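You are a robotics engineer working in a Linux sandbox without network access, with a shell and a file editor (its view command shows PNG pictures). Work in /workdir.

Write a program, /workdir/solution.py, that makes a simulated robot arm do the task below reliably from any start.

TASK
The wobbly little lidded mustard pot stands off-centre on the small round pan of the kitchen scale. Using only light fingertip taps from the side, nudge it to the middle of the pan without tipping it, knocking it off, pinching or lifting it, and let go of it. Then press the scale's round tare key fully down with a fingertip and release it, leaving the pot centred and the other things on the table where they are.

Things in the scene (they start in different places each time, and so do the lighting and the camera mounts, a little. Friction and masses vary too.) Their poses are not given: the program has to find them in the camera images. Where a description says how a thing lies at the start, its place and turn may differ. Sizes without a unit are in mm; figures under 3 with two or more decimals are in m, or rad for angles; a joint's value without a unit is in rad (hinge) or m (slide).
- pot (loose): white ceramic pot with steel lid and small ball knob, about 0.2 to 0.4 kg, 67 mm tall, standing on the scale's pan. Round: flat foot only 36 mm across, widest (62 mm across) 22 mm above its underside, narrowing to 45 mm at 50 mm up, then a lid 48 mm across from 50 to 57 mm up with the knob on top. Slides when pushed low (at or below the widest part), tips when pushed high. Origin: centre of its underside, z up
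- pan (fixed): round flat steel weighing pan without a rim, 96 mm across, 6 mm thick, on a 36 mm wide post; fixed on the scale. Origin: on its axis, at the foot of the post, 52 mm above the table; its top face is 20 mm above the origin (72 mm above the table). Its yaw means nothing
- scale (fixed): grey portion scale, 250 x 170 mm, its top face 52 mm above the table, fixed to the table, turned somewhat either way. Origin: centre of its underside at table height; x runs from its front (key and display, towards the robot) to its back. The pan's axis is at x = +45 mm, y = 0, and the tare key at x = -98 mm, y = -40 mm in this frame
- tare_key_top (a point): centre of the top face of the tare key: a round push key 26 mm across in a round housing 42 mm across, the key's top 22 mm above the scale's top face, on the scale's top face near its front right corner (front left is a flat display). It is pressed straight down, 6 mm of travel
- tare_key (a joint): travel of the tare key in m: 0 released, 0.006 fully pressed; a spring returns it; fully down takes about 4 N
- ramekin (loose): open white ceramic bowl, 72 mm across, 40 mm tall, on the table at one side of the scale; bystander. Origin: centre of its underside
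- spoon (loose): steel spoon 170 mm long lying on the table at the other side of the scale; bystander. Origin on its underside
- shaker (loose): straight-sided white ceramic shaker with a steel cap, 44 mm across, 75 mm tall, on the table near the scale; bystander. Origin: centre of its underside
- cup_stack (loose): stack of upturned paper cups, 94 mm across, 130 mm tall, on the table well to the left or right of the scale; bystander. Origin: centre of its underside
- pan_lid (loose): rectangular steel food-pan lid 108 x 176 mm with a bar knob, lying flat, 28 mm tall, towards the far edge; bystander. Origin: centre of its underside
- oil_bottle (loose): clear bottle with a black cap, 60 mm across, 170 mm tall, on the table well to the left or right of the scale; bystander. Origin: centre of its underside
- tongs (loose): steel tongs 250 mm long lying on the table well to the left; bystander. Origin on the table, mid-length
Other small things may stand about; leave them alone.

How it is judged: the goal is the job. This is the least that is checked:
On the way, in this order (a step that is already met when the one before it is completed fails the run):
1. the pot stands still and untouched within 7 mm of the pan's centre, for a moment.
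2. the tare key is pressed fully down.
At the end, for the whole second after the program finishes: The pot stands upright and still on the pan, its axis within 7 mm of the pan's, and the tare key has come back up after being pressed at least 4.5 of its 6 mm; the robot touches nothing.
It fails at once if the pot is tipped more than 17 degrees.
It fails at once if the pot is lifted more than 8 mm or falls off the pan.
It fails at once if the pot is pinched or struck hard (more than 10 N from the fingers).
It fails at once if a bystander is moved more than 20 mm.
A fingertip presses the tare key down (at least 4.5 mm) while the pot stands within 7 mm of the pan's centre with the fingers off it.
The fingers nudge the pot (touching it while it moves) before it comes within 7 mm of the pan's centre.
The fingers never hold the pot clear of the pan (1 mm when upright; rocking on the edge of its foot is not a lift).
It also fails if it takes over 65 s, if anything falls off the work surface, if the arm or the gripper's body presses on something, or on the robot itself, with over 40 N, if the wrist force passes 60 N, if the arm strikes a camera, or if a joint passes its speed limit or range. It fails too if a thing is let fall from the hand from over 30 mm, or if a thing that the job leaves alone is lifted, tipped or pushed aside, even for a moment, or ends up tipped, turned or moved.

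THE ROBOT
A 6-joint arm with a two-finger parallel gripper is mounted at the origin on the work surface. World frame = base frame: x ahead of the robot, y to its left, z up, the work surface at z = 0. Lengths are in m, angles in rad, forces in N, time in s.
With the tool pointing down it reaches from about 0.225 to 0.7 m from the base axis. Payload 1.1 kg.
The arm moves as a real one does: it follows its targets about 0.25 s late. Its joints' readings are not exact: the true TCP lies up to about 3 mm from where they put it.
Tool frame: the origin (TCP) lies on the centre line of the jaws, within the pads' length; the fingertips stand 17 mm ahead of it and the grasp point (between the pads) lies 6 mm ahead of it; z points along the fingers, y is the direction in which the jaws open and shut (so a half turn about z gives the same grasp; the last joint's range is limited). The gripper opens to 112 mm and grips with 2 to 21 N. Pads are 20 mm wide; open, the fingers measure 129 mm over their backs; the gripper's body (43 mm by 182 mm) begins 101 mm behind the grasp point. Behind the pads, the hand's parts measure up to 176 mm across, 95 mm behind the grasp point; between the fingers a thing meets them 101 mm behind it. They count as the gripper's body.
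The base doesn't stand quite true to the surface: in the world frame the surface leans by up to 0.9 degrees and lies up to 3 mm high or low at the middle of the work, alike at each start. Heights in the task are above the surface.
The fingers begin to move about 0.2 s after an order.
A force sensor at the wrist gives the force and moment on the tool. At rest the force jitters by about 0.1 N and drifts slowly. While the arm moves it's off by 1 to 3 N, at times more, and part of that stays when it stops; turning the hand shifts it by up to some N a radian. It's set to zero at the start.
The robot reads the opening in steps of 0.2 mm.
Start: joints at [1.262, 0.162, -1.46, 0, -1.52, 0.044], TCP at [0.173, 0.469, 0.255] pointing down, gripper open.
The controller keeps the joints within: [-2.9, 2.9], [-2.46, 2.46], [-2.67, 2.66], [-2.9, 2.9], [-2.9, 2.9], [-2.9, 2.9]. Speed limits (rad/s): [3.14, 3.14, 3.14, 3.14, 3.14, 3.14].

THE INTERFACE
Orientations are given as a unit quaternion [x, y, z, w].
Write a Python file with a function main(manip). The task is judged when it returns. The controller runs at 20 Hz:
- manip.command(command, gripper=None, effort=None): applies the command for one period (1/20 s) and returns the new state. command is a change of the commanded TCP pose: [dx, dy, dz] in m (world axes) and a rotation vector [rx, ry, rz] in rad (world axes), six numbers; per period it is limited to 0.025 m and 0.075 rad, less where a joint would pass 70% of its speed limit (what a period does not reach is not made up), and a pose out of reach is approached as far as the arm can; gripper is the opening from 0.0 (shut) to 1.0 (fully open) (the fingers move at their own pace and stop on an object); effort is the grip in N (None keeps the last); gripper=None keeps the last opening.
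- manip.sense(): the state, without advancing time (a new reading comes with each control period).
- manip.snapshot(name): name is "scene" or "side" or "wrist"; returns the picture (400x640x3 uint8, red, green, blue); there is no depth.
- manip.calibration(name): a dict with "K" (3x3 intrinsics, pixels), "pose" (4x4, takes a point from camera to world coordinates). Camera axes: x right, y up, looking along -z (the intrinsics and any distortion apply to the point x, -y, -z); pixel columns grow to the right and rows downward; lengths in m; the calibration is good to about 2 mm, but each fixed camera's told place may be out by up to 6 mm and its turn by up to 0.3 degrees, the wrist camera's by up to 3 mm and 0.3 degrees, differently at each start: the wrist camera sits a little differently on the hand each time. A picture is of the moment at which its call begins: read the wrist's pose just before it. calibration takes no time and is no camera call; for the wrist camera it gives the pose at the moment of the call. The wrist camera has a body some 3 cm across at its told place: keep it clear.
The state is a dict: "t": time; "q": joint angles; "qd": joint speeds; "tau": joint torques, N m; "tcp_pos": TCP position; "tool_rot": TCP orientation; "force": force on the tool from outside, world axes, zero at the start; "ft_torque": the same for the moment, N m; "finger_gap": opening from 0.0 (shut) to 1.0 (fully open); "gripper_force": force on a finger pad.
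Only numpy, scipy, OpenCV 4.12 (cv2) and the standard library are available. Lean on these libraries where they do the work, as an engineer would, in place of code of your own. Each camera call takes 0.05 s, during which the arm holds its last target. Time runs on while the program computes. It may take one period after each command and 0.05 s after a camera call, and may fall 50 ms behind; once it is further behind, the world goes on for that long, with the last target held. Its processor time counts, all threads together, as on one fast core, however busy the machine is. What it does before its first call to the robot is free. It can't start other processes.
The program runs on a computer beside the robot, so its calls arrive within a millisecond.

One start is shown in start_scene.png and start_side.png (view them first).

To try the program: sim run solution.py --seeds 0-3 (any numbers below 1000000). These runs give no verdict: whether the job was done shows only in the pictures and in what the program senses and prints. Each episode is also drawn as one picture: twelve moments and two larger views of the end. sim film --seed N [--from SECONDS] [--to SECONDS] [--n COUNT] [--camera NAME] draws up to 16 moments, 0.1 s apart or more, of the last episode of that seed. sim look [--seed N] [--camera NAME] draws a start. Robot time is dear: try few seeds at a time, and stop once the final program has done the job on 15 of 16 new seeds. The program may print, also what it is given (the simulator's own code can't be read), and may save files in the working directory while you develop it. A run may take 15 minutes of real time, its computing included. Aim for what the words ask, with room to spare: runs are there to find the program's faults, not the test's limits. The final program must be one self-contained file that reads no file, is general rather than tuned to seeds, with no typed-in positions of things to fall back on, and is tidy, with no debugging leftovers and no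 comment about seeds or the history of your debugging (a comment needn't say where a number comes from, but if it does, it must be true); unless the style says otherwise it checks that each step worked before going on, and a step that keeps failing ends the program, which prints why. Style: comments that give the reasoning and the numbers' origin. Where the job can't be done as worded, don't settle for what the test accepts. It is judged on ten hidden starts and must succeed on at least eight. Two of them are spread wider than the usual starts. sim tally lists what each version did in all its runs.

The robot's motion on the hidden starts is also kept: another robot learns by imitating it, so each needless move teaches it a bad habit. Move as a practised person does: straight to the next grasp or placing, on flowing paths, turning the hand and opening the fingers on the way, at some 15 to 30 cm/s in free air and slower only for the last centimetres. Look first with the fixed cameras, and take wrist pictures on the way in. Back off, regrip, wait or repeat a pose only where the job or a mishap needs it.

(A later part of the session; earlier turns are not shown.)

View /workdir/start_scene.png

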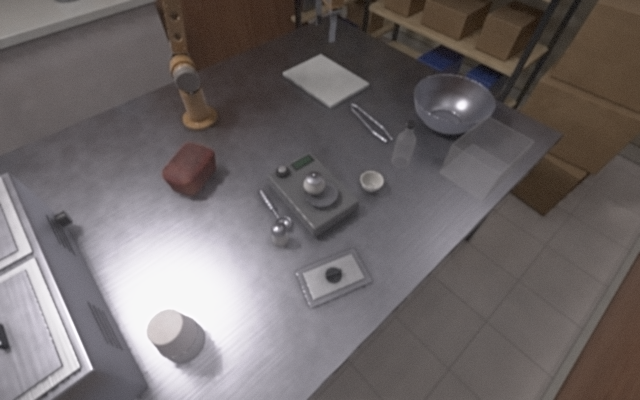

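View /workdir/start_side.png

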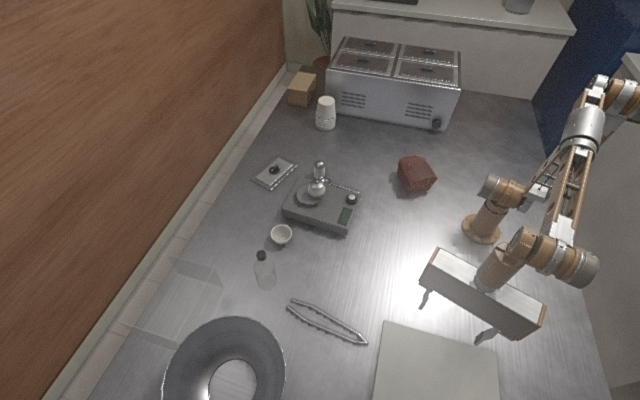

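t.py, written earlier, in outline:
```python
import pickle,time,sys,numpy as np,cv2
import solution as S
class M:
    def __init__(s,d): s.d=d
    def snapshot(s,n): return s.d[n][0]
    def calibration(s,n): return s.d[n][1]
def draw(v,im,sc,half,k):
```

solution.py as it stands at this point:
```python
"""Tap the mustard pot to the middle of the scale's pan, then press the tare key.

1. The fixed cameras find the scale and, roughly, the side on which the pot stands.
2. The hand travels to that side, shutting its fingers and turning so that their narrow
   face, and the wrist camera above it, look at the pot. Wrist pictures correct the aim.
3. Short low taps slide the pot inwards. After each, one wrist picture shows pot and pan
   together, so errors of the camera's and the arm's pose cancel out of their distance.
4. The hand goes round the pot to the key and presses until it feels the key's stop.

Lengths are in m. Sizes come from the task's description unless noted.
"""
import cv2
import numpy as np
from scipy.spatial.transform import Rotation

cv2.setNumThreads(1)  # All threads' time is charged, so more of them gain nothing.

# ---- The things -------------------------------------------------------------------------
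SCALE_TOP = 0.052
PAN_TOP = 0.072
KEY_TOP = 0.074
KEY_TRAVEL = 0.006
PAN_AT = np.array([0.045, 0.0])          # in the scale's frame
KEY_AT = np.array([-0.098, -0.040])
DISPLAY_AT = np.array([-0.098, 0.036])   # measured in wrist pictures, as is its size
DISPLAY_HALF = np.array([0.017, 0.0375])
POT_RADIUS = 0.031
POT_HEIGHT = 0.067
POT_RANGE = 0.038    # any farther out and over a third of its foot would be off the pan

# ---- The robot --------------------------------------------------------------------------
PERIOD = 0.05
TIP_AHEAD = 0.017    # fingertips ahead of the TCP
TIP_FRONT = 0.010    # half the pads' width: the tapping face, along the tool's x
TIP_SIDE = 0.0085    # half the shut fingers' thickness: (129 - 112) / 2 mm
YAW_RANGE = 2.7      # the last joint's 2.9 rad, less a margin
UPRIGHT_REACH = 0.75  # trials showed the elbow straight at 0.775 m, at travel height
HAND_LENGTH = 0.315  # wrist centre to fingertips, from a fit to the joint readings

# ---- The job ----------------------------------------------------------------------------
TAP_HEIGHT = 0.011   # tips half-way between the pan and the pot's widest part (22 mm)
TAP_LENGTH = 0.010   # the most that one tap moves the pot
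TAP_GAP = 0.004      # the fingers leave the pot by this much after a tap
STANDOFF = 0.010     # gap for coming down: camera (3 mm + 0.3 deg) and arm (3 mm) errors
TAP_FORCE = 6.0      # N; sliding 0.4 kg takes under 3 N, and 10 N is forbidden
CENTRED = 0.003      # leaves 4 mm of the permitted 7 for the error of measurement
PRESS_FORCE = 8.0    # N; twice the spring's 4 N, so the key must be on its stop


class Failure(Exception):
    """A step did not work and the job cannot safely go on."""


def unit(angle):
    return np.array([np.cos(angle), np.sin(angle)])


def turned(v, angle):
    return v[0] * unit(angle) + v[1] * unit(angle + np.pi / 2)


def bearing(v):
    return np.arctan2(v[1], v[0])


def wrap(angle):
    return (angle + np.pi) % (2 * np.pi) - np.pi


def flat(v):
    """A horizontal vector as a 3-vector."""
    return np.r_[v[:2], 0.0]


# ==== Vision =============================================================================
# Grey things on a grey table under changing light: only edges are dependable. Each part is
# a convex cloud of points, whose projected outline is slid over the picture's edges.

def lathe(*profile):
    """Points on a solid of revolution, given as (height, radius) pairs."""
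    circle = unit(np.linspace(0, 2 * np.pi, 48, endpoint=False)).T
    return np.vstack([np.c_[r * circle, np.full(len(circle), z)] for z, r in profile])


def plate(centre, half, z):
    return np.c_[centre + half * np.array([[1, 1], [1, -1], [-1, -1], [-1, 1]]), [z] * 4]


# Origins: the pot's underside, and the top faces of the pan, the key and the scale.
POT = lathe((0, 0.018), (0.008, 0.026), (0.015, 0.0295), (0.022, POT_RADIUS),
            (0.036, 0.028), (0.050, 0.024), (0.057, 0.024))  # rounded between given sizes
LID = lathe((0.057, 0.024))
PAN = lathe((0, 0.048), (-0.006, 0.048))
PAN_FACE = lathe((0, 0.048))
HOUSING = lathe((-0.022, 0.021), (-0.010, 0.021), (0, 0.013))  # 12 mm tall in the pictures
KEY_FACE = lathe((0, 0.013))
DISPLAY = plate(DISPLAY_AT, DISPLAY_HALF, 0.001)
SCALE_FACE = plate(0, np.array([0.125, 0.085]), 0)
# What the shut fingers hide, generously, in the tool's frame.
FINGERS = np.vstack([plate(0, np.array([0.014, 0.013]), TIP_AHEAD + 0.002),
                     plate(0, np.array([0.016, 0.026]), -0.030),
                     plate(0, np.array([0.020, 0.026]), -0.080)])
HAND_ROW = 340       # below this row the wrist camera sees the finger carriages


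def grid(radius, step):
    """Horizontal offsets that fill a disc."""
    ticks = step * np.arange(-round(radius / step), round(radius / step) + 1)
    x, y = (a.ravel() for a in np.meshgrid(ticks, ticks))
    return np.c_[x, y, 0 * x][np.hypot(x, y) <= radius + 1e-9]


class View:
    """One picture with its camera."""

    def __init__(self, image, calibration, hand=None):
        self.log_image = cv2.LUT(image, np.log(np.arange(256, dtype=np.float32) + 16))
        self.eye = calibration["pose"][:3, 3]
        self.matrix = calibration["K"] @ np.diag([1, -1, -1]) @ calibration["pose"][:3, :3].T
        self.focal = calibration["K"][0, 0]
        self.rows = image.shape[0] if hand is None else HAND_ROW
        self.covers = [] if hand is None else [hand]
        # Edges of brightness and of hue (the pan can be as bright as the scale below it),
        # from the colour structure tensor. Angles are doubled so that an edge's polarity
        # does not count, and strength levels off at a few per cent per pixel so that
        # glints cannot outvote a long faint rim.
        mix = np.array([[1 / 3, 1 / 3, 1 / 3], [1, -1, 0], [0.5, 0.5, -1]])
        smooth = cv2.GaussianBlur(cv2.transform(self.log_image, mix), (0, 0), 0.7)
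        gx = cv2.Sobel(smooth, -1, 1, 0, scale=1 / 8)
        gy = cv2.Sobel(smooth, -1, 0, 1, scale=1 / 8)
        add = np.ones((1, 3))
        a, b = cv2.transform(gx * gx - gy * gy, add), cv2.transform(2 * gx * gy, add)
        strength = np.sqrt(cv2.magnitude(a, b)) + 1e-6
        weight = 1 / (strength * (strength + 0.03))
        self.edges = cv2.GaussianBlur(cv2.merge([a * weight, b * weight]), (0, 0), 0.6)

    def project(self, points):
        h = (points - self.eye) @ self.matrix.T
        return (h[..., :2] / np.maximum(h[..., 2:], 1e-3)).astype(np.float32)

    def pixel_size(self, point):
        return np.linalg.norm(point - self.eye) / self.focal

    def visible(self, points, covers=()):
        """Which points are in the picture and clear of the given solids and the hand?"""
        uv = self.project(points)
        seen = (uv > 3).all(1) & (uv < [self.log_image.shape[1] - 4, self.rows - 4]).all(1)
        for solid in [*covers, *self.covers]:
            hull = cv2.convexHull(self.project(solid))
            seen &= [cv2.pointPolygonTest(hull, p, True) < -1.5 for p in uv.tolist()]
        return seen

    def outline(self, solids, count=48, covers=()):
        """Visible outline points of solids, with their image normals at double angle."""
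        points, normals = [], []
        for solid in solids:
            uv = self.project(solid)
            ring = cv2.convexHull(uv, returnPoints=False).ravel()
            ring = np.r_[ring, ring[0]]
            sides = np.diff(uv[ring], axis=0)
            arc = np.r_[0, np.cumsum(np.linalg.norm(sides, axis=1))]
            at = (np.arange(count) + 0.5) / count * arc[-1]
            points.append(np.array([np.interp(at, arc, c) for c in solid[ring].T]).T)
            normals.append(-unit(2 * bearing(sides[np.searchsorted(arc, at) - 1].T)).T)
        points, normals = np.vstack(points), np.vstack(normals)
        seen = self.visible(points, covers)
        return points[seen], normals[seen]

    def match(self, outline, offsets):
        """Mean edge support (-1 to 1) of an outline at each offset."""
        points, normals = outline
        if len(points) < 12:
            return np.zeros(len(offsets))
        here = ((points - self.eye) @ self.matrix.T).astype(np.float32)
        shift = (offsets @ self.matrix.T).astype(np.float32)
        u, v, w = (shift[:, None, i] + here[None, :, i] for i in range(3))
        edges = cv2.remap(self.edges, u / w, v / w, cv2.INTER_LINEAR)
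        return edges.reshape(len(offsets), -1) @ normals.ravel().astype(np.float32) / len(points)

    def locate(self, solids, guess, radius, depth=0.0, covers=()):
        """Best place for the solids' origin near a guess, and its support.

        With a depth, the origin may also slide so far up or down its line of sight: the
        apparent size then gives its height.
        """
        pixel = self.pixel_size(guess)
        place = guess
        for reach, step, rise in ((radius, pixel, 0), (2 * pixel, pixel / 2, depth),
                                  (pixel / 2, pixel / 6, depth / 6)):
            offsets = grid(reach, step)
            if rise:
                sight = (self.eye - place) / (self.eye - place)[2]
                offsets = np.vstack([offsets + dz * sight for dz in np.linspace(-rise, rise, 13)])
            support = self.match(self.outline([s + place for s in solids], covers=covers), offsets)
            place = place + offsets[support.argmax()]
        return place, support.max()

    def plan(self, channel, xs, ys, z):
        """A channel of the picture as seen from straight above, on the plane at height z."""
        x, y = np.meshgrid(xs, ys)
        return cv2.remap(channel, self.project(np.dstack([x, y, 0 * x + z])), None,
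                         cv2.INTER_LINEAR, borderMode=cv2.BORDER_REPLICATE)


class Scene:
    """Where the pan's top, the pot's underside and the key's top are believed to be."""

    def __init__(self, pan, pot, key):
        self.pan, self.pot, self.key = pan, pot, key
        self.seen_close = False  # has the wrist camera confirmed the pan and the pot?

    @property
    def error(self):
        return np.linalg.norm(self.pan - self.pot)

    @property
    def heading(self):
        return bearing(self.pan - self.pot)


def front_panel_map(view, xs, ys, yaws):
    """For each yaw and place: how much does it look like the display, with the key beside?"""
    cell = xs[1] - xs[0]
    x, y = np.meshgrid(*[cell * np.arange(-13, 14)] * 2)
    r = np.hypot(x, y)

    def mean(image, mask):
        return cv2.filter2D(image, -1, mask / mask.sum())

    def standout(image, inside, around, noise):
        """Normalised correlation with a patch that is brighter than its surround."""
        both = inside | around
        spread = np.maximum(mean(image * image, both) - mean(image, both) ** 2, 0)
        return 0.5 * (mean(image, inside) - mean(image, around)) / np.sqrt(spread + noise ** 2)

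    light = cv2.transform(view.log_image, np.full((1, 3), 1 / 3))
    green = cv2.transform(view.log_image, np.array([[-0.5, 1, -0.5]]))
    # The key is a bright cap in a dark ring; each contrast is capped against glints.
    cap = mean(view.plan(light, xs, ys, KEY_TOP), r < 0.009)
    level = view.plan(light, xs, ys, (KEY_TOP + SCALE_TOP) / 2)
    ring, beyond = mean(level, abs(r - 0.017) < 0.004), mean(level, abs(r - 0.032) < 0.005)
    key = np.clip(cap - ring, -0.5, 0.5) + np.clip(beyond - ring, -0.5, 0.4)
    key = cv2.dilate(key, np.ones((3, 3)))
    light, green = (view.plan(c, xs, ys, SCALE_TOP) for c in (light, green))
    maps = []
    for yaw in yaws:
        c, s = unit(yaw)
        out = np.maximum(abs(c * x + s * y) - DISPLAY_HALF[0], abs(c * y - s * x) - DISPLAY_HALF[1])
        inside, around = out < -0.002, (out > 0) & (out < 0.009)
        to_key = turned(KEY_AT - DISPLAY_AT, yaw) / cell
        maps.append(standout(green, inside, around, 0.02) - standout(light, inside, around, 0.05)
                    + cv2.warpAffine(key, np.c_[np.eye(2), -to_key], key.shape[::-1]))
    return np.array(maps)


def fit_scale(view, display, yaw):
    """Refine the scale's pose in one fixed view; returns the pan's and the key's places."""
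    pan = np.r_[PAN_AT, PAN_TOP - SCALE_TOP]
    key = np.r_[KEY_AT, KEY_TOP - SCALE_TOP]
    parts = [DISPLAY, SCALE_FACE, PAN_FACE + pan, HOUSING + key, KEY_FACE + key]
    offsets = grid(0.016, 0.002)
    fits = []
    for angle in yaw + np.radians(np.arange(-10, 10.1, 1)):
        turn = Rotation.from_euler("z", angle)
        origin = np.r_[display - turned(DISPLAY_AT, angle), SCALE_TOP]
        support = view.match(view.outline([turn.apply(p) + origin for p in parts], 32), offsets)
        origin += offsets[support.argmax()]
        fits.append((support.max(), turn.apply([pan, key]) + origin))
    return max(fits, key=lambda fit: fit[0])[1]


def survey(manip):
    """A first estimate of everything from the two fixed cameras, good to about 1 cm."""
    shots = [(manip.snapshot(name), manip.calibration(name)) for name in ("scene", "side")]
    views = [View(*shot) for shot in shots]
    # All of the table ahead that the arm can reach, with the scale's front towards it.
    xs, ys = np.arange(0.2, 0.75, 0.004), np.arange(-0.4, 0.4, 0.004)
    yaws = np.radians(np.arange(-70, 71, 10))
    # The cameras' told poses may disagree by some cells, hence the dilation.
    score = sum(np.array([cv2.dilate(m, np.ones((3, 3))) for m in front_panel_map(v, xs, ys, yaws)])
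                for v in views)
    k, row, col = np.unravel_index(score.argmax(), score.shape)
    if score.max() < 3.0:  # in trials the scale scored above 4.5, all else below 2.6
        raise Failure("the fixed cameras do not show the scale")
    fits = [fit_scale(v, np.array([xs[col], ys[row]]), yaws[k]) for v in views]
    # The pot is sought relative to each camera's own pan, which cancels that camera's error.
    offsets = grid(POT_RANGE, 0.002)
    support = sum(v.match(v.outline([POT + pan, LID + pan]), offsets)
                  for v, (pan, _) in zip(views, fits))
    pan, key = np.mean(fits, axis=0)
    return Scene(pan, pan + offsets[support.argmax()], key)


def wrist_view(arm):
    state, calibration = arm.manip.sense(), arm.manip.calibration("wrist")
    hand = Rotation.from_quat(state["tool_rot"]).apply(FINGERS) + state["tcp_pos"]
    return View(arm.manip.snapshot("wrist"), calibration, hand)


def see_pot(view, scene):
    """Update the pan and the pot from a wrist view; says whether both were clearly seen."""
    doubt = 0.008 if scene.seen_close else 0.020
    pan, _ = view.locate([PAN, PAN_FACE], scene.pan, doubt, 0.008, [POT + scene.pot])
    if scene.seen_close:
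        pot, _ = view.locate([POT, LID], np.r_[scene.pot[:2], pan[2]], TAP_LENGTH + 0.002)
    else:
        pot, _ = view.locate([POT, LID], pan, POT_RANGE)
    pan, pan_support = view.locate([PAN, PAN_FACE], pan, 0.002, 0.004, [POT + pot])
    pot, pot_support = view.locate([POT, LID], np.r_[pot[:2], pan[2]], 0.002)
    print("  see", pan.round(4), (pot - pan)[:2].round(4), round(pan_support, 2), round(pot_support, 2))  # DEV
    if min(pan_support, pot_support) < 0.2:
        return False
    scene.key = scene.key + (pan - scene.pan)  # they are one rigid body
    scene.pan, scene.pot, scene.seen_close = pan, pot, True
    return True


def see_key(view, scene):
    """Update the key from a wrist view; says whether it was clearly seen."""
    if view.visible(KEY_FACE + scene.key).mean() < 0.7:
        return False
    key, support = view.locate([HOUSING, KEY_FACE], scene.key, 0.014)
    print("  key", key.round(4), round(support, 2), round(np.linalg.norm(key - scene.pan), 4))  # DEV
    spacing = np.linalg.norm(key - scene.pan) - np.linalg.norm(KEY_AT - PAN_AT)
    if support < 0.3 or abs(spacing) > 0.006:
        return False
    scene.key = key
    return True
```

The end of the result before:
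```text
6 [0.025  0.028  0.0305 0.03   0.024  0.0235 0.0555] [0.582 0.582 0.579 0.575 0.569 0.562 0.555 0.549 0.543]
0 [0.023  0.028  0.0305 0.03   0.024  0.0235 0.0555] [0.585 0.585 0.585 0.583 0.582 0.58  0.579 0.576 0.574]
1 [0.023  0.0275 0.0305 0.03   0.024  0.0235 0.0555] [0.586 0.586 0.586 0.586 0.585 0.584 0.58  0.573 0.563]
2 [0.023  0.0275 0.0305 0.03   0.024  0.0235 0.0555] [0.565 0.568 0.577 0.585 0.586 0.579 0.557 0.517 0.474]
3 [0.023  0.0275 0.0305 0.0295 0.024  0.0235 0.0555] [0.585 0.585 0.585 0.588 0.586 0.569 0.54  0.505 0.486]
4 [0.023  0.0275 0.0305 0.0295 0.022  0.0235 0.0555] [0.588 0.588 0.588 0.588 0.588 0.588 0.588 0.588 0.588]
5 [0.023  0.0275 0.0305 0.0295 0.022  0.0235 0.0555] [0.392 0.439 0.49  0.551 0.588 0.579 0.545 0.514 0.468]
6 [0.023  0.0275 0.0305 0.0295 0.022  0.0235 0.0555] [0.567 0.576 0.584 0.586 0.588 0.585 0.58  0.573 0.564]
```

```bash
cd /workdir; python3 - <<'E'
s=open('solution.py').read()
a=s.index('POT = lathe(');b=s.index('HOUSING = ')
s=s[:a]+'''# The pot's profile between its given sizes is fitted to wrist pictures.
POT = lathe((0, 0.018), (0.008, 0.023), (0.015, 0.0275), (0.022, 0.0307),
            (0.030, 0.0295), (0.050, 0.0237), (0.056, 0.0237))
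LID = lathe((0.056, 0.0237))
PAN = lathe((0, 0.048), (-0.006, 0.048))
PAN_FACE = lathe((0, 0.048))
'''+s[b:]
a=s.index('YAW_RANGE =');b=s.index('# ---- The job')
s=s[:a]+'''YAW_RANGE = 2.72     # the last joint's 2.9 rad, less a margin
START_TCP = np.array([0.173, 0.469, 0.255])  # the controller's first target
# From a fit to the joint readings: the shoulder's height, wrist centre to fingertips, and
# shoulder to wrist (0.822 m with the elbow straight, which is to be avoided).
SHOULDER_HEIGHT, HAND_LENGTH, ARM_STRETCH = 0.197, 0.315, 0.805

'''+s[b:]
s=s.replace('''PRESS_FORCE =''','''BERTH = 0.055        # passing the pot: its radius, the tips' half diagonal and 11 mm clear
PRESS_FORCE =''')
s+='''

# ==== Motion =============================================================================
# A pose is [x, y, z, yaw]: the point between the fingertips, and the way the tapping face
# looks.

def hand_rotation(pose):
    """Fingers down, except that they lean outwards as far as the arm's reach demands."""
    reach = np.sqrt(ARM_STRETCH ** 2 - (pose[2] + HAND_LENGTH - SHOULDER_HEIGHT) ** 2)
    lean = np.arcsin(max(np.hypot(*pose[:2]) - reach, 0) / HAND_LENGTH)
    axis = flat(unit(bearing(pose) - np.pi / 2))
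    return Rotation.from_rotvec(lean * axis) * Rotation.from_euler("xz", [np.pi, pose[3]])


def reachable_yaw(yaw, place):
    return bearing(place) + np.clip(yaw - bearing(place), -YAW_RANGE, YAW_RANGE)


class Arm:
    """Sums smooth moves that may overlap, so corners and corrections need no stop."""

    def __init__(self, manip):
        self.manip = manip
        self.state = manip.sense()
        self.speed = 0.0
        yaw = bearing(Rotation.from_quat(self.state["tool_rot"]).apply([1, 0, 0]))
        self.sent = np.r_[START_TCP - [0, 0, TIP_AHEAD], yaw]
        self.goal = self.sent.copy()
        self.moves = []  # each lists the way still to go at each of its coming periods

    @property
    def tip(self):
        rotation = Rotation.from_quat(self.state["tool_rot"])
        return self.state["tcp_pos"] + rotation.apply([0, 0, TIP_AHEAD])

    @property
    def time_left(self):
        return PERIOD * max(map(len, self.moves), default=0)

    def move(self, *poses, speed=0.2, least=0.3):
        """Start a move through the poses, at a mean speed, lasting at least so long."""
        path = np.vstack([self.goal, *poses])
        legs = np.diff(path, axis=0)
        # The easing peaks at 1.5 times the mean, so 0.9 rad/s stays under the controller's
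        # 1.5 rad/s.
        times = np.maximum(np.linalg.norm(legs[:, :3], axis=1) / speed, abs(legs[:, 3]) / 0.9)
        times = np.r_[0, np.cumsum(times + 1e-9)]
        u = np.linspace(0, 1, 1 + int(np.ceil(max(times[-1], least) / PERIOD)))[1:]
        eased = times[-1] * u * u * (3 - 2 * u)
        self.goal = path[-1]
        self.moves.append(list(self.goal - np.array([np.interp(eased, times, c) for c in path.T]).T))

    def step(self):
        target = self.goal - sum(move.pop(0) for move in self.moves)
        self.moves = [move for move in self.moves if move]
        new, old = hand_rotation(target), hand_rotation(self.sent)
        ahead = [0, 0, TIP_AHEAD]
        shift = target[:3] - self.sent[:3] - new.apply(ahead) + old.apply(ahead)
        tip, time = self.tip, self.state["t"]
        # The fingers are always shut, gently: together they make one blunt fingertip.
        self.state = self.manip.command(np.r_[shift, (new * old.inv()).as_rotvec()],
                                        gripper=0.0, effort=5.0)
        self.speed = np.linalg.norm(self.tip - tip) / (self.state["t"] - time)
        self.sent = target

    def run(self, until=0.0):
        """Go on until only so many seconds of the moves are left."""
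        while self.time_left > until + 1e-6:
            self.step()

    def stop(self):
        """Drop the moves and take back the lead that the target has over the arm."""
        self.moves, self.goal = [], self.sent.copy()
        self.move(np.r_[self.tip, self.sent[3]], least=PERIOD)

    def arrive(self):
        """Finish the moves and let the lagging arm all but catch up."""
        self.run()
        for waited in range(20):
            miss = np.r_[self.tip - self.goal[:3], 0]
            if np.linalg.norm(miss) < 0.001 or (waited >= 5 and self.speed < 0.006):
                break
            self.step()
        print("  arrive", round(self.state["t"], 2), waited, miss.round(4))  # DEV
        if np.linalg.norm(miss) > 0.015:
            raise Failure("the arm does not reach its target")
        if np.linalg.norm(miss) > 0.0025:
            # The controller drops what a period cannot do, so its target is not our sum.
            goal = self.goal
            self.sent, self.goal = self.sent + miss, goal + miss
            self.move(goal)
            self.run()


def go_round_pot(arm, scene, goal):
    """Start the shortest move to the goal that gives the pot its berth."""
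    start, end = arm.goal[:2] - scene.pot[:2], goal[:2] - scene.pot[:2]
    sweep = wrap(bearing(end) - bearing(start))
    free = np.arccos(min(BERTH / np.linalg.norm(end), 1))  # covered by the last straight
    angles = bearing(start) + np.sign(sweep) * np.arange(0.1, abs(sweep) - free, 0.1)
    path = np.vstack([start, BERTH * unit(angles).T, end])
    share = np.cumsum(np.linalg.norm(np.diff(path, axis=0), axis=1) + 1e-9)
    poses = arm.goal + np.outer(share / share[-1], goal - arm.goal)
    poses[:, :2] = path[1:] + scene.pot[:2]
    arm.move(*poses, speed=0.14, least=0.6)


# ==== The job ============================================================================

def tap_yaw(scene, yaw_now):
    """The hand's yaw for a tap: facing the pan's centre, by the shortest turn it can make.

    Facing the robot is beyond the last joint. Up to 0.55 rad short of it, the fingertips'
    corner does the tapping.
    """
    wanted = scene.heading + 2 * np.pi * np.array([-1, 0, 1])
    possible = reachable_yaw(wanted, scene.pan)
    possible = possible[abs(possible - wanted) < 0.55]
    return possible[abs(possible - yaw_now).argmin()]


def tap_pose(scene, yaw, gap):
    """The pose with this gap to the pot (negative: pushed so far) on its line to the centre."""
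    askew = wrap(scene.heading - yaw)
    touch = turned([TIP_FRONT, TIP_SIDE * np.clip(askew / 0.25, -1, 1)], yaw)
    place = scene.pot[:2] - (POT_RADIUS + gap) * unit(scene.heading) - touch
    return np.r_[place, scene.pan[2] + TAP_HEIGHT, yaw]


def predicted_view(arm):
    state = arm.manip.sense()
    hand = Rotation.from_quat(state["tool_rot"]).apply(FINGERS) + state["tcp_pos"]
    return Camera(arm.manip.calibration("wrist"), hand)


def approach(arm, scene):
    """Travel to the pot's outer side and come down beside it, looking on the way."""
    # The tips travel above the tallest bystander (170 mm), and so above the pot.
    def above():
        pose = tap_pose(scene, tap_yaw(scene, arm.goal[3]), STANDOFF)
        return np.r_[pose[:2], 0.178, pose[3]]

    arm.move(above())
    # One look as the scale comes well into view, one more if that fails or is from far off.
    arm.run(until=1.1)
    for _ in range(8):
        camera = wrist_camera(arm)
        if camera.visible(np.vstack([PAN_FACE + scene.pan, LID + scene.pot])).mean() > 0.85:
            view = wrist_view(arm)
            if see_pot(view, scene):
                see_key(view, scene)
                arm.move(above(), speed=0.1, least=max(arm.time_left, 0.5))
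                break
        for _ in range(4):
            arm.step()
    else:
        raise Failure("the wrist camera does not show the pot on the pan")
    # Coming down takes over 0.4 s to reach the pot's lid, so it may begin that early.
    arm.run(until=0.4)
    arm.move(tap_pose(scene, arm.goal[3], STANDOFF), speed=0.1)
    arm.run(until=0.45)
    view = wrist_view(arm)
    if see_pot(view, scene):
        see_key(view, scene)
        arm.move(tap_pose(scene, tap_yaw(scene, arm.goal[3]), STANDOFF), least=0.45)
    arm.arrive()


def look_at_pot(arm, scene):
    for _ in range(3):
        view = wrist_view(arm)
        if see_pot(view, scene):
            return
        for _ in range(4):  # a rocking pot does not fit the upright outline
            arm.step()
    raise Failure("the pot is no longer seen standing on the pan")


def tap(arm, pose):
    """One slow stroke; it is cut short if it meets more than a sliding pot's resistance."""
    rest = arm.state["force"]
    arm.move(pose, speed=0.03, least=0.4)
    for _ in range(len(arm.moves[-1]) + 4):  # the arm follows some four periods late
        arm.step()
        if np.linalg.norm(arm.state["force"] - rest) > TAP_FORCE:
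            arm.stop()
            break
    arm.arrive()


def centre_pot(arm, scene):
    """Tap until the pot, let go, is seen at the centre."""
    slack = 0.0  # how much later than expected the fingers meet the pot, learnt by tapping
    look_at_pot(arm, scene)
    for _ in range(10):
        before, heading = scene.pot, scene.heading
        yaw = arm.goal[3]
        if abs(wrap(heading - yaw)) > 0.6:  # the pot has gone astray: get behind it again
            yaw = tap_yaw(scene, yaw)
            let_go(arm, scene)
            go_round_pot(arm, scene, tap_pose(scene, yaw, STANDOFF))
            arm.run(until=0.1)
        elif scene.error > CENTRED:
            yaw = reachable_yaw(yaw + wrap(heading - yaw), scene.pan)
        # Equal taps, the last of which ends at the centre; a fifth longer saves a tiny one.
        length = scene.error / max(np.ceil(scene.error / TAP_LENGTH - 0.2), 1)
        ready = tap_pose(scene, yaw, TAP_GAP - slack)
        if (arm.goal - ready)[:2] @ unit(heading) > -0.002:  # still at the pot after a tap
            arm.move(ready, speed=0.04, least=0.3)
            arm.run()
        stroke = tap_pose(scene, yaw, -length - slack)
        tap(arm, stroke)
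        look_at_pot(arm, scene)
        moved = (scene.pot - before)[:2] @ unit(heading)
        reached = length + (arm.tip - stroke[:3])[:2] @ unit(heading)
        slack = np.clip(slack + reached - moved, -0.006, 0.006)
        print(f"tap: pot moved {1000 * moved:.1f} mm, now {1000 * scene.error:.1f} mm off centre")
        print("  planned", round(length, 4), "slack", round(slack, 4), "head", np.degrees([heading, yaw]).round())  # DEV
        if scene.error < CENTRED:
            let_go(arm, scene)
            look_at_pot(arm, scene)
            if scene.error < CENTRED + 0.001:
                return
    raise Failure(f"after ten taps the pot is still {1000 * scene.error:.0f} mm off centre")


def let_go(arm, scene):
    """Draw the fingers straight back from the pot."""
    away = unit(bearing(arm.goal[:2] - scene.pot[:2]))
    arm.move(np.r_[scene.pot[:2] + BERTH * away, arm.goal[2:]], speed=0.05, least=0.35)
    arm.run()


def press_key(arm, scene):
    def above(height):
        return np.r_[scene.key + [0, 0, height], reachable_yaw(arm.goal[3], scene.key)]

    go_round_pot(arm, scene, above(0.018))
    arm.run(until=0.35)
    if see_key(wrist_view(arm), scene):
        arm.move(above(0.018), least=0.35)
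    arm.run(until=0.15)
    arm.move(above(0.004), least=0.4)
    arm.run(until=0.1)
    rest = arm.state["force"][2]
    for i in range(40):
        arm.move(arm.goal - [0, 0, 0.0006, 0], least=PERIOD)
        arm.step()
        print("  press", round(arm.state["t"], 2), round(1000 * (arm.sent[2] - scene.key[2]), 1), (1000 * (arm.tip - scene.key)).round(1), arm.state["force"].round(1))  # DEV
        if arm.state["force"][2] - rest > PRESS_FORCE:
            break
    arm.move(above(0.04), speed=0.08)
    for i in range(20):
        arm.step()
        print("  up", round(arm.state["t"], 2), round(1000 * (arm.sent[2] - scene.key[2]), 1), (1000 * (arm.tip - scene.key)).round(1), arm.state["force"].round(1))  # DEV
    arm.arrive()


def main(manip):
    try:
        scene = survey(manip)
        print("  survey", scene.pan.round(4), (scene.pot - scene.pan).round(4), scene.key.round(4))  # DEV
        arm = Arm(manip)
        approach(arm, scene)
        centre_pot(arm, scene)
        press_key(arm, scene)
        print(f"done: pot {1000 * scene.error:.1f} mm off centre, tare key pressed and released")
    except Failure as failure:
        print("giving up:", failure)
'''
# split View into Camera + View
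a=s.index('class View:');b=s.index('        # Edges of brightness')
pa=s.index('    def project(self');pb=s.index('    def outline(self')
methods=s[pa:pb].replace('self.log_image.shape[1] - 4','COLUMNS - 4')
s=s[:a]+'''class Camera:
    """What a camera can see from where it is; hand is the solid that blocks the wrist's."""

    def __init__(self, calibration, hand=None):
        self.eye = calibration["pose"][:3, 3]
        self.matrix = calibration["K"] @ np.diag([1, -1, -1]) @ calibration["pose"][:3, :3].T
        self.focal = calibration["K"][0, 0]
        self.rows = ROWS if hand is None else HAND_ROW
        self.covers = [] if hand is None else [hand]

'''+methods+'''
class View(Camera):
    """One picture with its camera."""

    def __init__(self, image, calibration, hand=None):
        super().__init__(calibration, hand)
        self.log_image = cv2.LUT(image, np.log(np.arange(256, dtype=np.float32) + 16))
'''+s[b:pa]+s[pb:]
s=s.replace('HAND_ROW = 340','ROWS, COLUMNS = 400, 640\nHAND_ROW = 340')
a=s.index('def predicted_view');b=s.index('def approach');s=s[:a]+s[b:]
a=s.index('def wrist_view');b=s.index('def see_pot')
s=s[:a]+'''def wrist_now(manip):
    """The wrist camera's calibration, and the fingers before it, at this moment."""
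    state = manip.sense()
    hand = Rotation.from_quat(state["tool_rot"]).apply(FINGERS) + state["tcp_pos"]
    return manip.calibration("wrist"), hand


def wrist_view(manip):
    calibration, hand = wrist_now(manip)  # first: a picture is of the moment its call begins
    return View(manip.snapshot("wrist"), calibration, hand)


'''+s[b:]
s=s.replace('wrist_view(arm)','wrist_view(arm.manip)').replace('wrist_camera(arm)','Camera(*wrist_now(arm.manip))')
open('solution.py','w').write(s)
E
cat > tail.py <<'E'

_main=main
class _Log:
    def __init__(s,m): s.m=m;s.log=[];s.pics=[]
    def sense(s): return s.m.sense()
    def calibration(s,n): return s.m.calibration(n)
    def snapshot(s,n):
        st=s.m.sense();c=s.m.calibration(n);im=s.m.snapshot(n);s.pics.append((n,im,c,st));return im
    def command(s,c,**k):
        st=s.m.command(c,**k);s.log.append((np.array(c),st));return st
def main(manip):
    import pickle,time
    L=_Log(manip)
    try: _main(L)
    finally:
        L.snapshot('wrist');L.snapshot('side');L.snapshot('scene')
        pickle.dump((L.log,L.pics),open('/workdir/data/run_%d.pkl'%(time.time()*1000),'wb'))
E
cat > dev.sh <<'E'
cat solution.py tail.py > dev.py
for s in "$@"; do sim run dev.py --seeds $s; mv data/run_*.pkl data/r$s.pkl; done
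E
bash dev.sh 3
```

```text
seed 3: ran (14.24 s, 0.39 s of it while the program computed)
  peaks (forces smoothed over 0.04 s; joint_speed as a share of its limit): {'wrist_N': 12.16, 'joint_speed': 0.22}
  printed:
      survey [ 0.6206 -0.0334  0.072 ] [-0.014 -0.018  0.   ] [ 0.4816 -0.0857  0.074 ]
      see [ 0.6218 -0.0341  0.0663] [-0.0148 -0.0187] 0.55 0.6
      key [ 0.4799 -0.0862  0.0683] 0.69 0.1512
      see [ 0.6194 -0.03    0.0711] [-0.0145 -0.0192] 0.75 0.55
      key [ 0.478  -0.0835  0.0731] 0.77 0.1512
      arrive 5.24 10 [-0.0004 -0.0001  0.0011  0.    ]
      see [ 0.6195 -0.0302  0.0727] [-0.0142 -0.0191] 0.74 0.64
      arrive 6.44 6 [-0.0006 -0.0004  0.0003  0.    ]
      see [ 0.6195 -0.0304  0.0722] [-0.0091 -0.0133] 0.73 0.65
    tap: pot moved 7.5 mm, now 16.1 mm off centre
      planned 0.0079 slack -0.0003 head [53. 53.]
      arrive 7.69 5 [-0.0003 -0.0009  0.0009  0.    ]
      see [ 0.6194 -0.0305  0.0723] [-0.004  -0.0078] 0.73 0.63
    tap: pot moved 7.3 mm, now 8.8 mm off centre
      planned 0.0081 slack -0.0003 head [56. 56.]
      arrive 8.89 4 [-0.0006 -0.0005  0.0003  0.    ]
      see [ 0.6192 -0.0306  0.0722] [ 0.0007 -0.0013] 0.71 0.6
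    tap: pot moved 7.8 mm, now 1.5 mm off centre
      planned 0.0088 slack -0.0001 head [63. 63.]
      see [ 0.6192 -0.0306  0.072 ] [ 0.0006 -0.0011] 0.7 0.6
      press 10.44 4.0 [ 6.1  0.5 14.2] [-1.4 -0.4 -0.6]
      press 10.49 2.8 [ 4.2  0.5 12.3] [-1.3 -0.2  0.5]
      press 10.54 2.2 [ 2.8  0.4 10.3] [-0.1  0.2  0.5]
      press 10.59 1.6 [1.8 0.4 8.4] [-0.4 -0.  -0.4]
      press 10.64 1.0 [1.1 0.3 6.8] [-0.6 -0.3 -0.7]
      press 10.69 0.4 [0.6 0.3 5.6] [-0.2 -0.2 -0.3]
      press 10.74 -0.2 [0.4 0.3 4.7] [ 0.2  0.  -0.6]
      press 10.79 -0.8 [0.3 0.2 3.9] [-0.5  0.2 -0.4]
      press 10.84 -1.4 [0.2 0.2 3.3] [-0.1  0.1 -0.5]
      press 10.89 -2.0 [0.2 0.2 2.8] [-0.2 -0.1 -0.3]
      press 10.94 -2.6 [0.2 0.2 2.4] [-0.1 -0.2  0.1]
      press 10.99 -3.2 [0.3 0.2 1.8] [ 0.  -0.1 -0.1]
      press 11.04 -3.8 [0.3 0.2 1.3] [-0.5 -0.   1.3]
      press 11.09 -4.4 [0.3 0.2 0.7] [-0.6  0.1  1. ]
      press 11.14 -5.0 [0.3 0.2 0. ] [-0.4  0.1  1.2]
      press 11.19 -5.6 [ 0.3  0.2 -0.7] [-0.6  0.8  2.1]
      press 11.24 -6.2 [ 0.3  0.2 -1.4] [-1.1  0.4  2.4]
      press 11.29 -6.8 [ 0.3  0.2 -2.2] [-1.2  0.4  2.4]
      press 11.34 -7.4 [ 0.3  0.2 -2.9] [-0.9  0.4  2.9]
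      press 11.39 -8.0 [ 0.3  0.2 -3.5] [-1.1  0.3  3.3]
      press 11.44 -8.6 [ 0.3  0.2 -4.2] [-1.3  0.7  3.3]
      press 11.49 -9.2 [ 0.3  0.2 -4.5] [-2.   0.6  5.3]
      press 11.54 -9.8 [ 0.3  0.2 -4.5] [-2.7  0.9  7.5]
      press 11.59 -10.4 [ 0.3  0.2 -4.6] [-3.4  1.1  8.7]
      up 11.64 -9.6 [ 0.3  0.2 -4.6] [-3.9  1.4 10. ]
      up 11.69 -7.2 [ 0.3  0.2 -4.6] [-4.3  1.6 10.7]
      up 11.74 -3.6 [ 0.3  0.2 -4.6] [-4.3  1.6 10.9]
      up 11.79 1.0 [ 0.3  0.2 -4.6] [-4.2  1.4 10.9]
      up 11.84 6.2 [ 0.3  0.2 -4.6] [-2.7  1.4  8.8]
      up 11.89 11.9 [ 0.3  0.2 -4.4] [0.  0.7 3.4]
      up 11.94 17.7 [ 0.3  0.2 -3.6] [0.1 0.9 2.5]
      up 11.99 23.4 [ 0.2  0.2 -1.1] [1.1 0.5 0.8]
      up 12.04 28.6 [-0.4  0.2  2.6] [ 0.3 -0.2 -0.1]
      up 12.09 33.2 [-2.7  0.4  6.3] [ 0.2  0.  -0.9]
      up 12.14 36.8 [-4.1  0.6 11. ] [-0.4  0.1  0. ]
      up 12.19 39.2 [-3.   0.4 16.3] [-0.4 -0.6  0.3]
      up 12.24 40.0 [-1.8  0.3 21.7] [-0.2 -0.1  0.7]
      up 12.29 40.0 [-0.6  0.1 26.4] [-0.5  0.2  0.7]
      up 12.34 40.0 [ 0.3 -0.  30.2] [-0.3 -0.5  0.3]
      up 12.39 40.0 [ 0.4 -0.  33.1] [-0.1  0.5  0.4]
      up 12.44 40.0 [ 0.1  0.  35.2] [-0.  -0.1 -0.3]
      up 12.49 40.0 [-0.3  0.1 36.7] [ 0.2  0.  -0.3]
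      up 12.54 40.0 [-0.7  0.1 37.7] [-0.1  0.3 -0.1]
      up 12.59 40.0 [-1.2  0.2 38.5] [-0.2  0.4 -0.8]
      arrive 12.79 4 [-0.001   0.0002 -0.0001  0.    ]
    done: pot 1.3 mm off centre, tare key pressed and released
seed 3 drawn, picture: /workdir/pics/film_10_3.png
1 run
```

View /workdir/pics/film_10_3.png

```bash
cd /workdir; cat > show.py <<'E'
import pickle,sys,numpy as np,cv2
from t import sheet
log,pics=pickle.load(open(f'data/r{sys.argv[1]}.pkl','rb'))
ims=[p[1] for p in pics if p[0]=='wrist']
sheet(ims,3)
if len(sys.argv)>2:
  for c,s in log[::2]: print(round(s['t'],2),(c[:3]*1000).round(1),(s['tcp_pos']*1000).round(1),s['force'].round(1),round(s['gripper_force'],1))
E
python3 show.py 3 1 | sed -n '25,100p'
```

View /workdir/o.png

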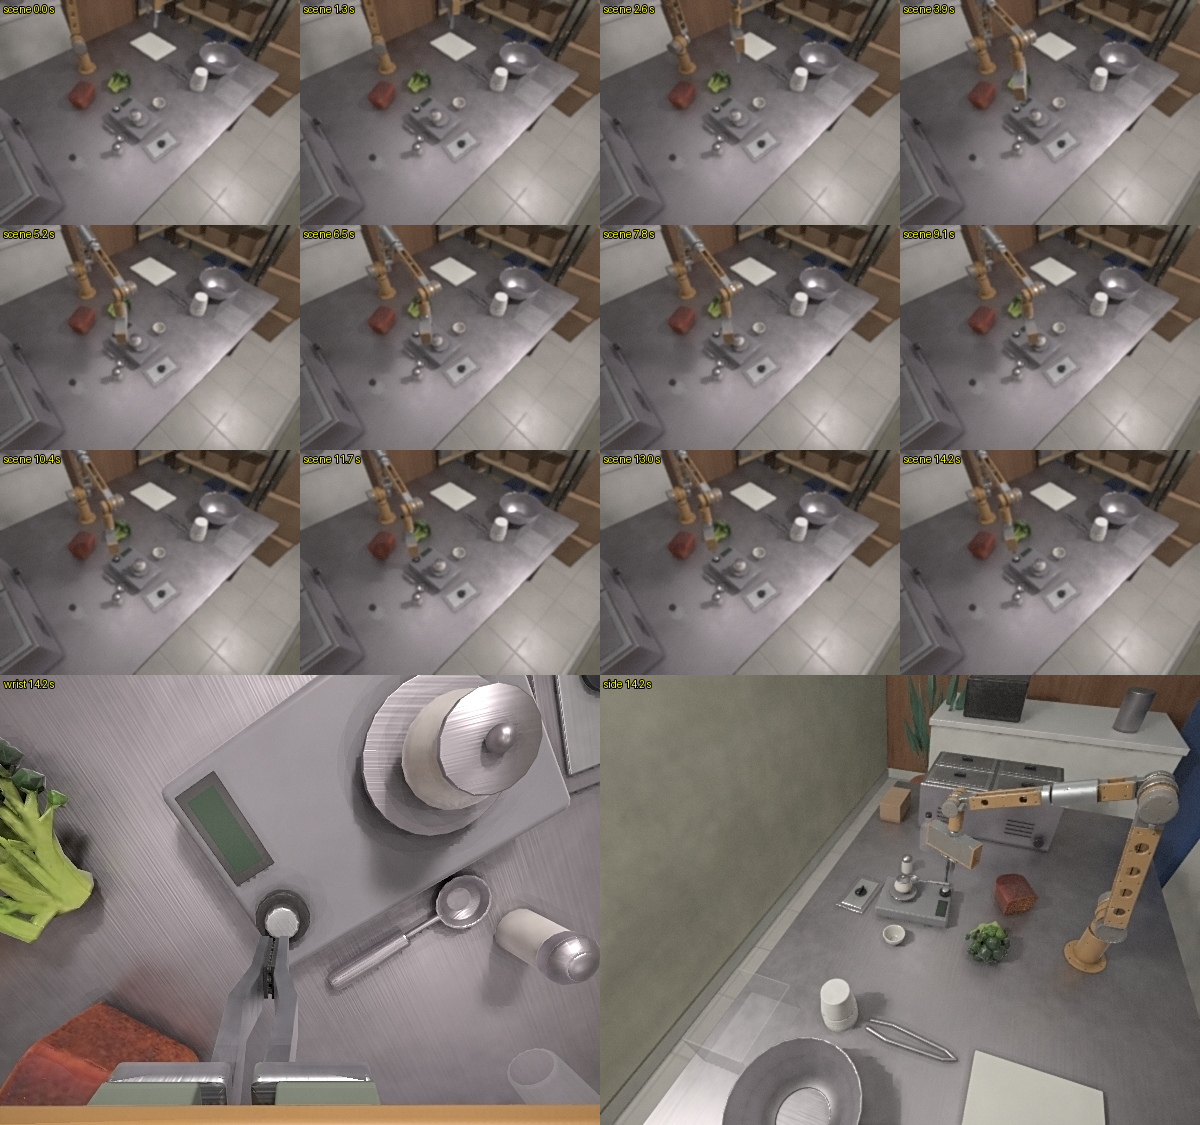

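```text
2.99 [  7.3 -10.2  -1.1] [457.3  71.5 212.9] [-0.3 -0.1 -0.5] 0.0
3.09 [ 6.9 -9.7 -1. ] [470.1  51.1 211. ] [-2.5 -1.1 -0.6] 0.0
3.19 [ 6.5 -9.1 -1. ] [482.3  34.6 209.2] [-1.  -0.2 -1. ] 0.0
3.29 [ 5.9 -8.3 -0.9] [494.9  17.4 207.4] [-0.3 -0.7 -0.8] 0.0
3.39 [ 5.4 -7.6 -0.8] [507.9  -0.4 205.5] [-0.9 -1.3 -0.4] 0.0
3.49 [ 4.7 -6.7 -0.7] [520.5 -17.4 203.7] [-0.3 -0.6  0.3] 0.0
3.59 [ 4.  -5.7 -0.6] [531.7 -33.3 202.1] [-0.3  0.   0.4] 0.0
3.69 [ 3.3 -4.7 -1.2] [541.6 -47.6 200.5] [0.3 0.3 0.2] 0.0
3.79 [ 2.5 -3.5 -3.4] [550.4 -60.2 198.9] [ 0.4  0.7 -0.1] 0.0
3.89 [ 1.6 -2.3 -5.1] [558.3 -71.  196.1] [-0.2  0.2  0.2] 0.0
3.99 [ 0.7 -1.  -6.2] [564.6 -79.9 190.5] [ 0.5 -0.7  0.3] 0.0
4.09 [ 0.   0.  -6.9] [569.1 -86.9 182.1] [-0.2 -0.1  0.6] 0.0
4.19 [ 0.   0.  -7.2] [573.  -90.9 173.2] [ 0.4  0.4 -0.2] 0.0
4.34 [-0.   0.1 -6.8] [575.5 -91.2 154.4] [-0.2 -1.1 -0.9] 0.0
4.44 [-0.2  0.4 -5.5] [575.6 -89.7 143. ] [-0.5  0.2  0.4] 0.0
4.54 [-0.2  0.5 -4. ] [575.2 -90.4 131.7] [-0.7  0.6 -0.3] 0.0
4.64 [-0.2  0.4 -2.4] [574.8 -90.4 121.1] [-0.9  0.6 -0.2] 0.0
4.74 [-0.   0.1 -0.5] [574.3 -90.3 112.5] [-0.1  0.1 -0.7] 0.0
4.84 [0. 0. 0.] [573.7 -90.  106.5] [-0.3  0.5 -1. ] 0.0
4.94 [0. 0. 0.] [573.4 -90.2 103.1] [-0.5 -0.2 -0.7] 0.0
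5.04 [0. 0. 0.] [573.6 -90.1 101.5] [ 0.  -0.2 -0.5] 0.0
5.14 [0. 0. 0.] [573.8 -90.  100.6] [ 0.1  0.1 -0.1] 0.0
5.24 [0. 0. 0.] [573.8 -90.  100.2] [ 0.2  0.1 -0.2] 0.0
5.39 [0.5 0.7 0.1] [573.9 -90.1  99.8] [-0.2  0.  -0.2] 0.0
5.49 [1.  1.3 0.1] [573.9 -89.8  99.5] [ 0.2 -0.2 -0.5] 0.0
5.59 [1.3 1.6 0.2] [573.9 -88.6  98.6] [ 0.1 -0.1 -0.2] 0.0
5.69 [1.3 1.6 0.2] [574.7 -86.5  98. ] [-0.4 -0.  -0. ] 0.0
5.79 [1.  1.3 0.1] [577.4 -84.   98.9] [-0.1 -0.1 -0.4] 0.0
5.89 [0.5 0.7 0.1] [579.8 -81.5  99.7] [-1.3 -0.5 -0.5] 0.6
5.99 [0. 0. 0.] [581.4 -80.9  99.8] [-1.  -0.2 -0.8] 0.4
6.09 [0. 0. 0.] [582.6 -80.7 100. ] [-1.  -0.8 -0.8] 0.5
6.19 [0. 0. 0.] [583.8 -78.7 100.4] [-0.4 -0.7 -0.6] 0.4
6.29 [0. 0. 0.] [584.5 -77.5 100.7] [-0.7 -0.5 -0.8] 0.4
6.39 [0. 0. 0.] [584.9 -76.6 100.9] [-0.6 -0.5 -1.1] 0.4
6.54 [-0.1 -0.4 -0. ] [585.2 -75.9 101. ] [-0.8 -0.5 -0.8] 0.4
6.64 [-0.2 -1.3 -0.1] [585.3 -75.8 101.1] [-0.9 -0.4 -0.7] 0.4
6.74 [-0.1 -1.  -0.1] [585.3 -75.8 101. ] [-0.5 -0.3 -0.7] 0.4
6.84 [0.2 0.3 0. ] [585.5 -76.6 101.3] [-0.6 -0.1 -0.7] 0.1
6.94 [0.9 1.3 0. ] [585.8 -76.6 101.5] [-0.7 -0.3 -0.4] 0.2
7.04 [1.1 1.7 0. ] [586.1 -76.8 101.3] [-1.1 -0.8  0.2] 0.3
7.14 [0.9 1.3 0. ] [587.  -77.1 101.3] [-1.  -0.4  0. ] 0.4
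7.24 [0.2 0.3 0. ] [588.2 -77.7 101.1] [-0.4 -1.   0.2] 0.4
7.34 [0. 0. 0.] [589.6 -76.4 101.2] [-1.  -1.6  1. ] 0.7
7.44 [0. 0. 0.] [590.5 -74.5 101.1] [-1.3 -1.2  0.8] 0.7
7.54 [0. 0. 0.] [591.1 -73.2 101.1] [-0.8 -1.3  1.1] 0.7
7.64 [0. 0. 0.] [591.4 -72.3 101.1] [-1.2 -1.5  1.1] 0.7
7.79 [ 0.2 -0.6  0. ] [591.5 -71.9 101. ] [-1.1 -1.3  1.2] 0.7
7.89 [ 0.7 -1.8  0. ] [591.5 -71.9 101. ] [-1.3 -1.3  1.6] 0.8
7.99 [ 0.5 -1.4  0. ] [592.1 -71.9 100.9] [-1.8 -1.1  1.5] 0.8
8.09 [0.2 0.4 0. ] [593.  -72.1 100.4] [-0.7 -0.2  0.5] 0.3
8.19 [0.8 1.5 0. ] [593.9 -72.8  99.8] [-0.4 -0.9 -0.4] 0.1
8.29 [1.  1.9 0. ] [594.5 -73.   99.9] [-0.8 -0.1  0.1] 0.2
8.39 [0.8 1.5 0. ] [595.5 -73.3  99.9] [-0.9 -1.  -0.1] 0.2
8.49 [0.2 0.4 0. ] [596.7 -73.1 100. ] [-0.9 -1.2 -1.1] 0.5
8.59 [0. 0. 0.] [598.1 -71.  100.1] [-0.3 -0.6 -1. ] 0.4
8.69 [0. 0. 0.] [599.  -69.4 100.3] [-0.6 -0.4 -0.9] 0.4
8.79 [0. 0. 0.] [599.6 -68.3 100.5] [-0.6 -0.4 -1. ] 0.4
8.89 [0. 0. 0.] [599.9 -67.7 100.6] [-0.5 -0.6 -1.2] 0.4
9.04 [-1.  -1.8  0. ] [600.1 -67.3 100.7] [-0.6 -0.5 -0.9] 0.4
9.14 [-1.5 -2.7  0. ] [600.1 -67.4 100.7] [-0.6 -0.6 -1.1] 0.4
9.24 [-1.  -1.8  0. ] [600.7 -68.1 101. ] [-0.3 -0.1 -0.1] 0.0
9.39 [-1.2 -0.   0.1] [599.  -72.1 100.9] [-0.6 -0.6 -0.4] 0.0
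9.49 [-5.1 -0.2  0.4] [595.7 -75.7 100.7] [-0.  -0.4  0.2] 0.0
9.59 [-7.9 -0.3  0.6] [591.2 -77.8 101. ] [-0.4 -0.5  0.4] 0.0
9.69 [-9.6 -0.3  0.7] [582.7 -79.1 101.7] [ 0.1 -0.8  0.4] 0.0
9.79 [-10.2  -0.4   0.8] [570.4 -80.2 102.9] [-0.4  0.6 -0.1] 0.0
9.94 [-9.6 -0.3  0.7] [546.  -81.3 105.4] [-0.2 -0.8  0.6] 0.0
10.04 [-7.9 -0.3  0.6] [530.3 -81.9 106.5] [-0.2  1.  -0.7] 0.0
10.14 [-5.1 -0.2 -0.2] [515.4 -82.5 107.8] [-1.   0.4 -0.3] 0.0
10.24 [-1.2 -0.  -2.2] [500.5 -82.9 108.7] [ 0.3 -1.1 -0.1] 0.0
10.34 [ 0.   0.  -2.6] [489.9 -83.3 108. ] [-0.9 -0.4 -0.3] 0.0
10.44 [ 0.   0.  -2.2] [483.9 -83.6 105.2] [-1.4 -0.4 -0.6] 0.0
10.54 [ 0.   0.  -0.6] [480.6 -83.7 101.3] [-0.1  0.2  0.5] 0.0
10.64 [ 0.   0.  -0.6] [478.9 -83.8  97.8] [-0.6 -0.3 -0.7] 0.0
10.74 [ 0.   0.  -0.6] [478.2 -83.9  95.7] [ 0.2  0.  -0.6] 0.0
10.84 [ 0.   0.  -0.6] [478.  -83.9  94.3] [-0.1  0.1 -0.5] 0.0
```

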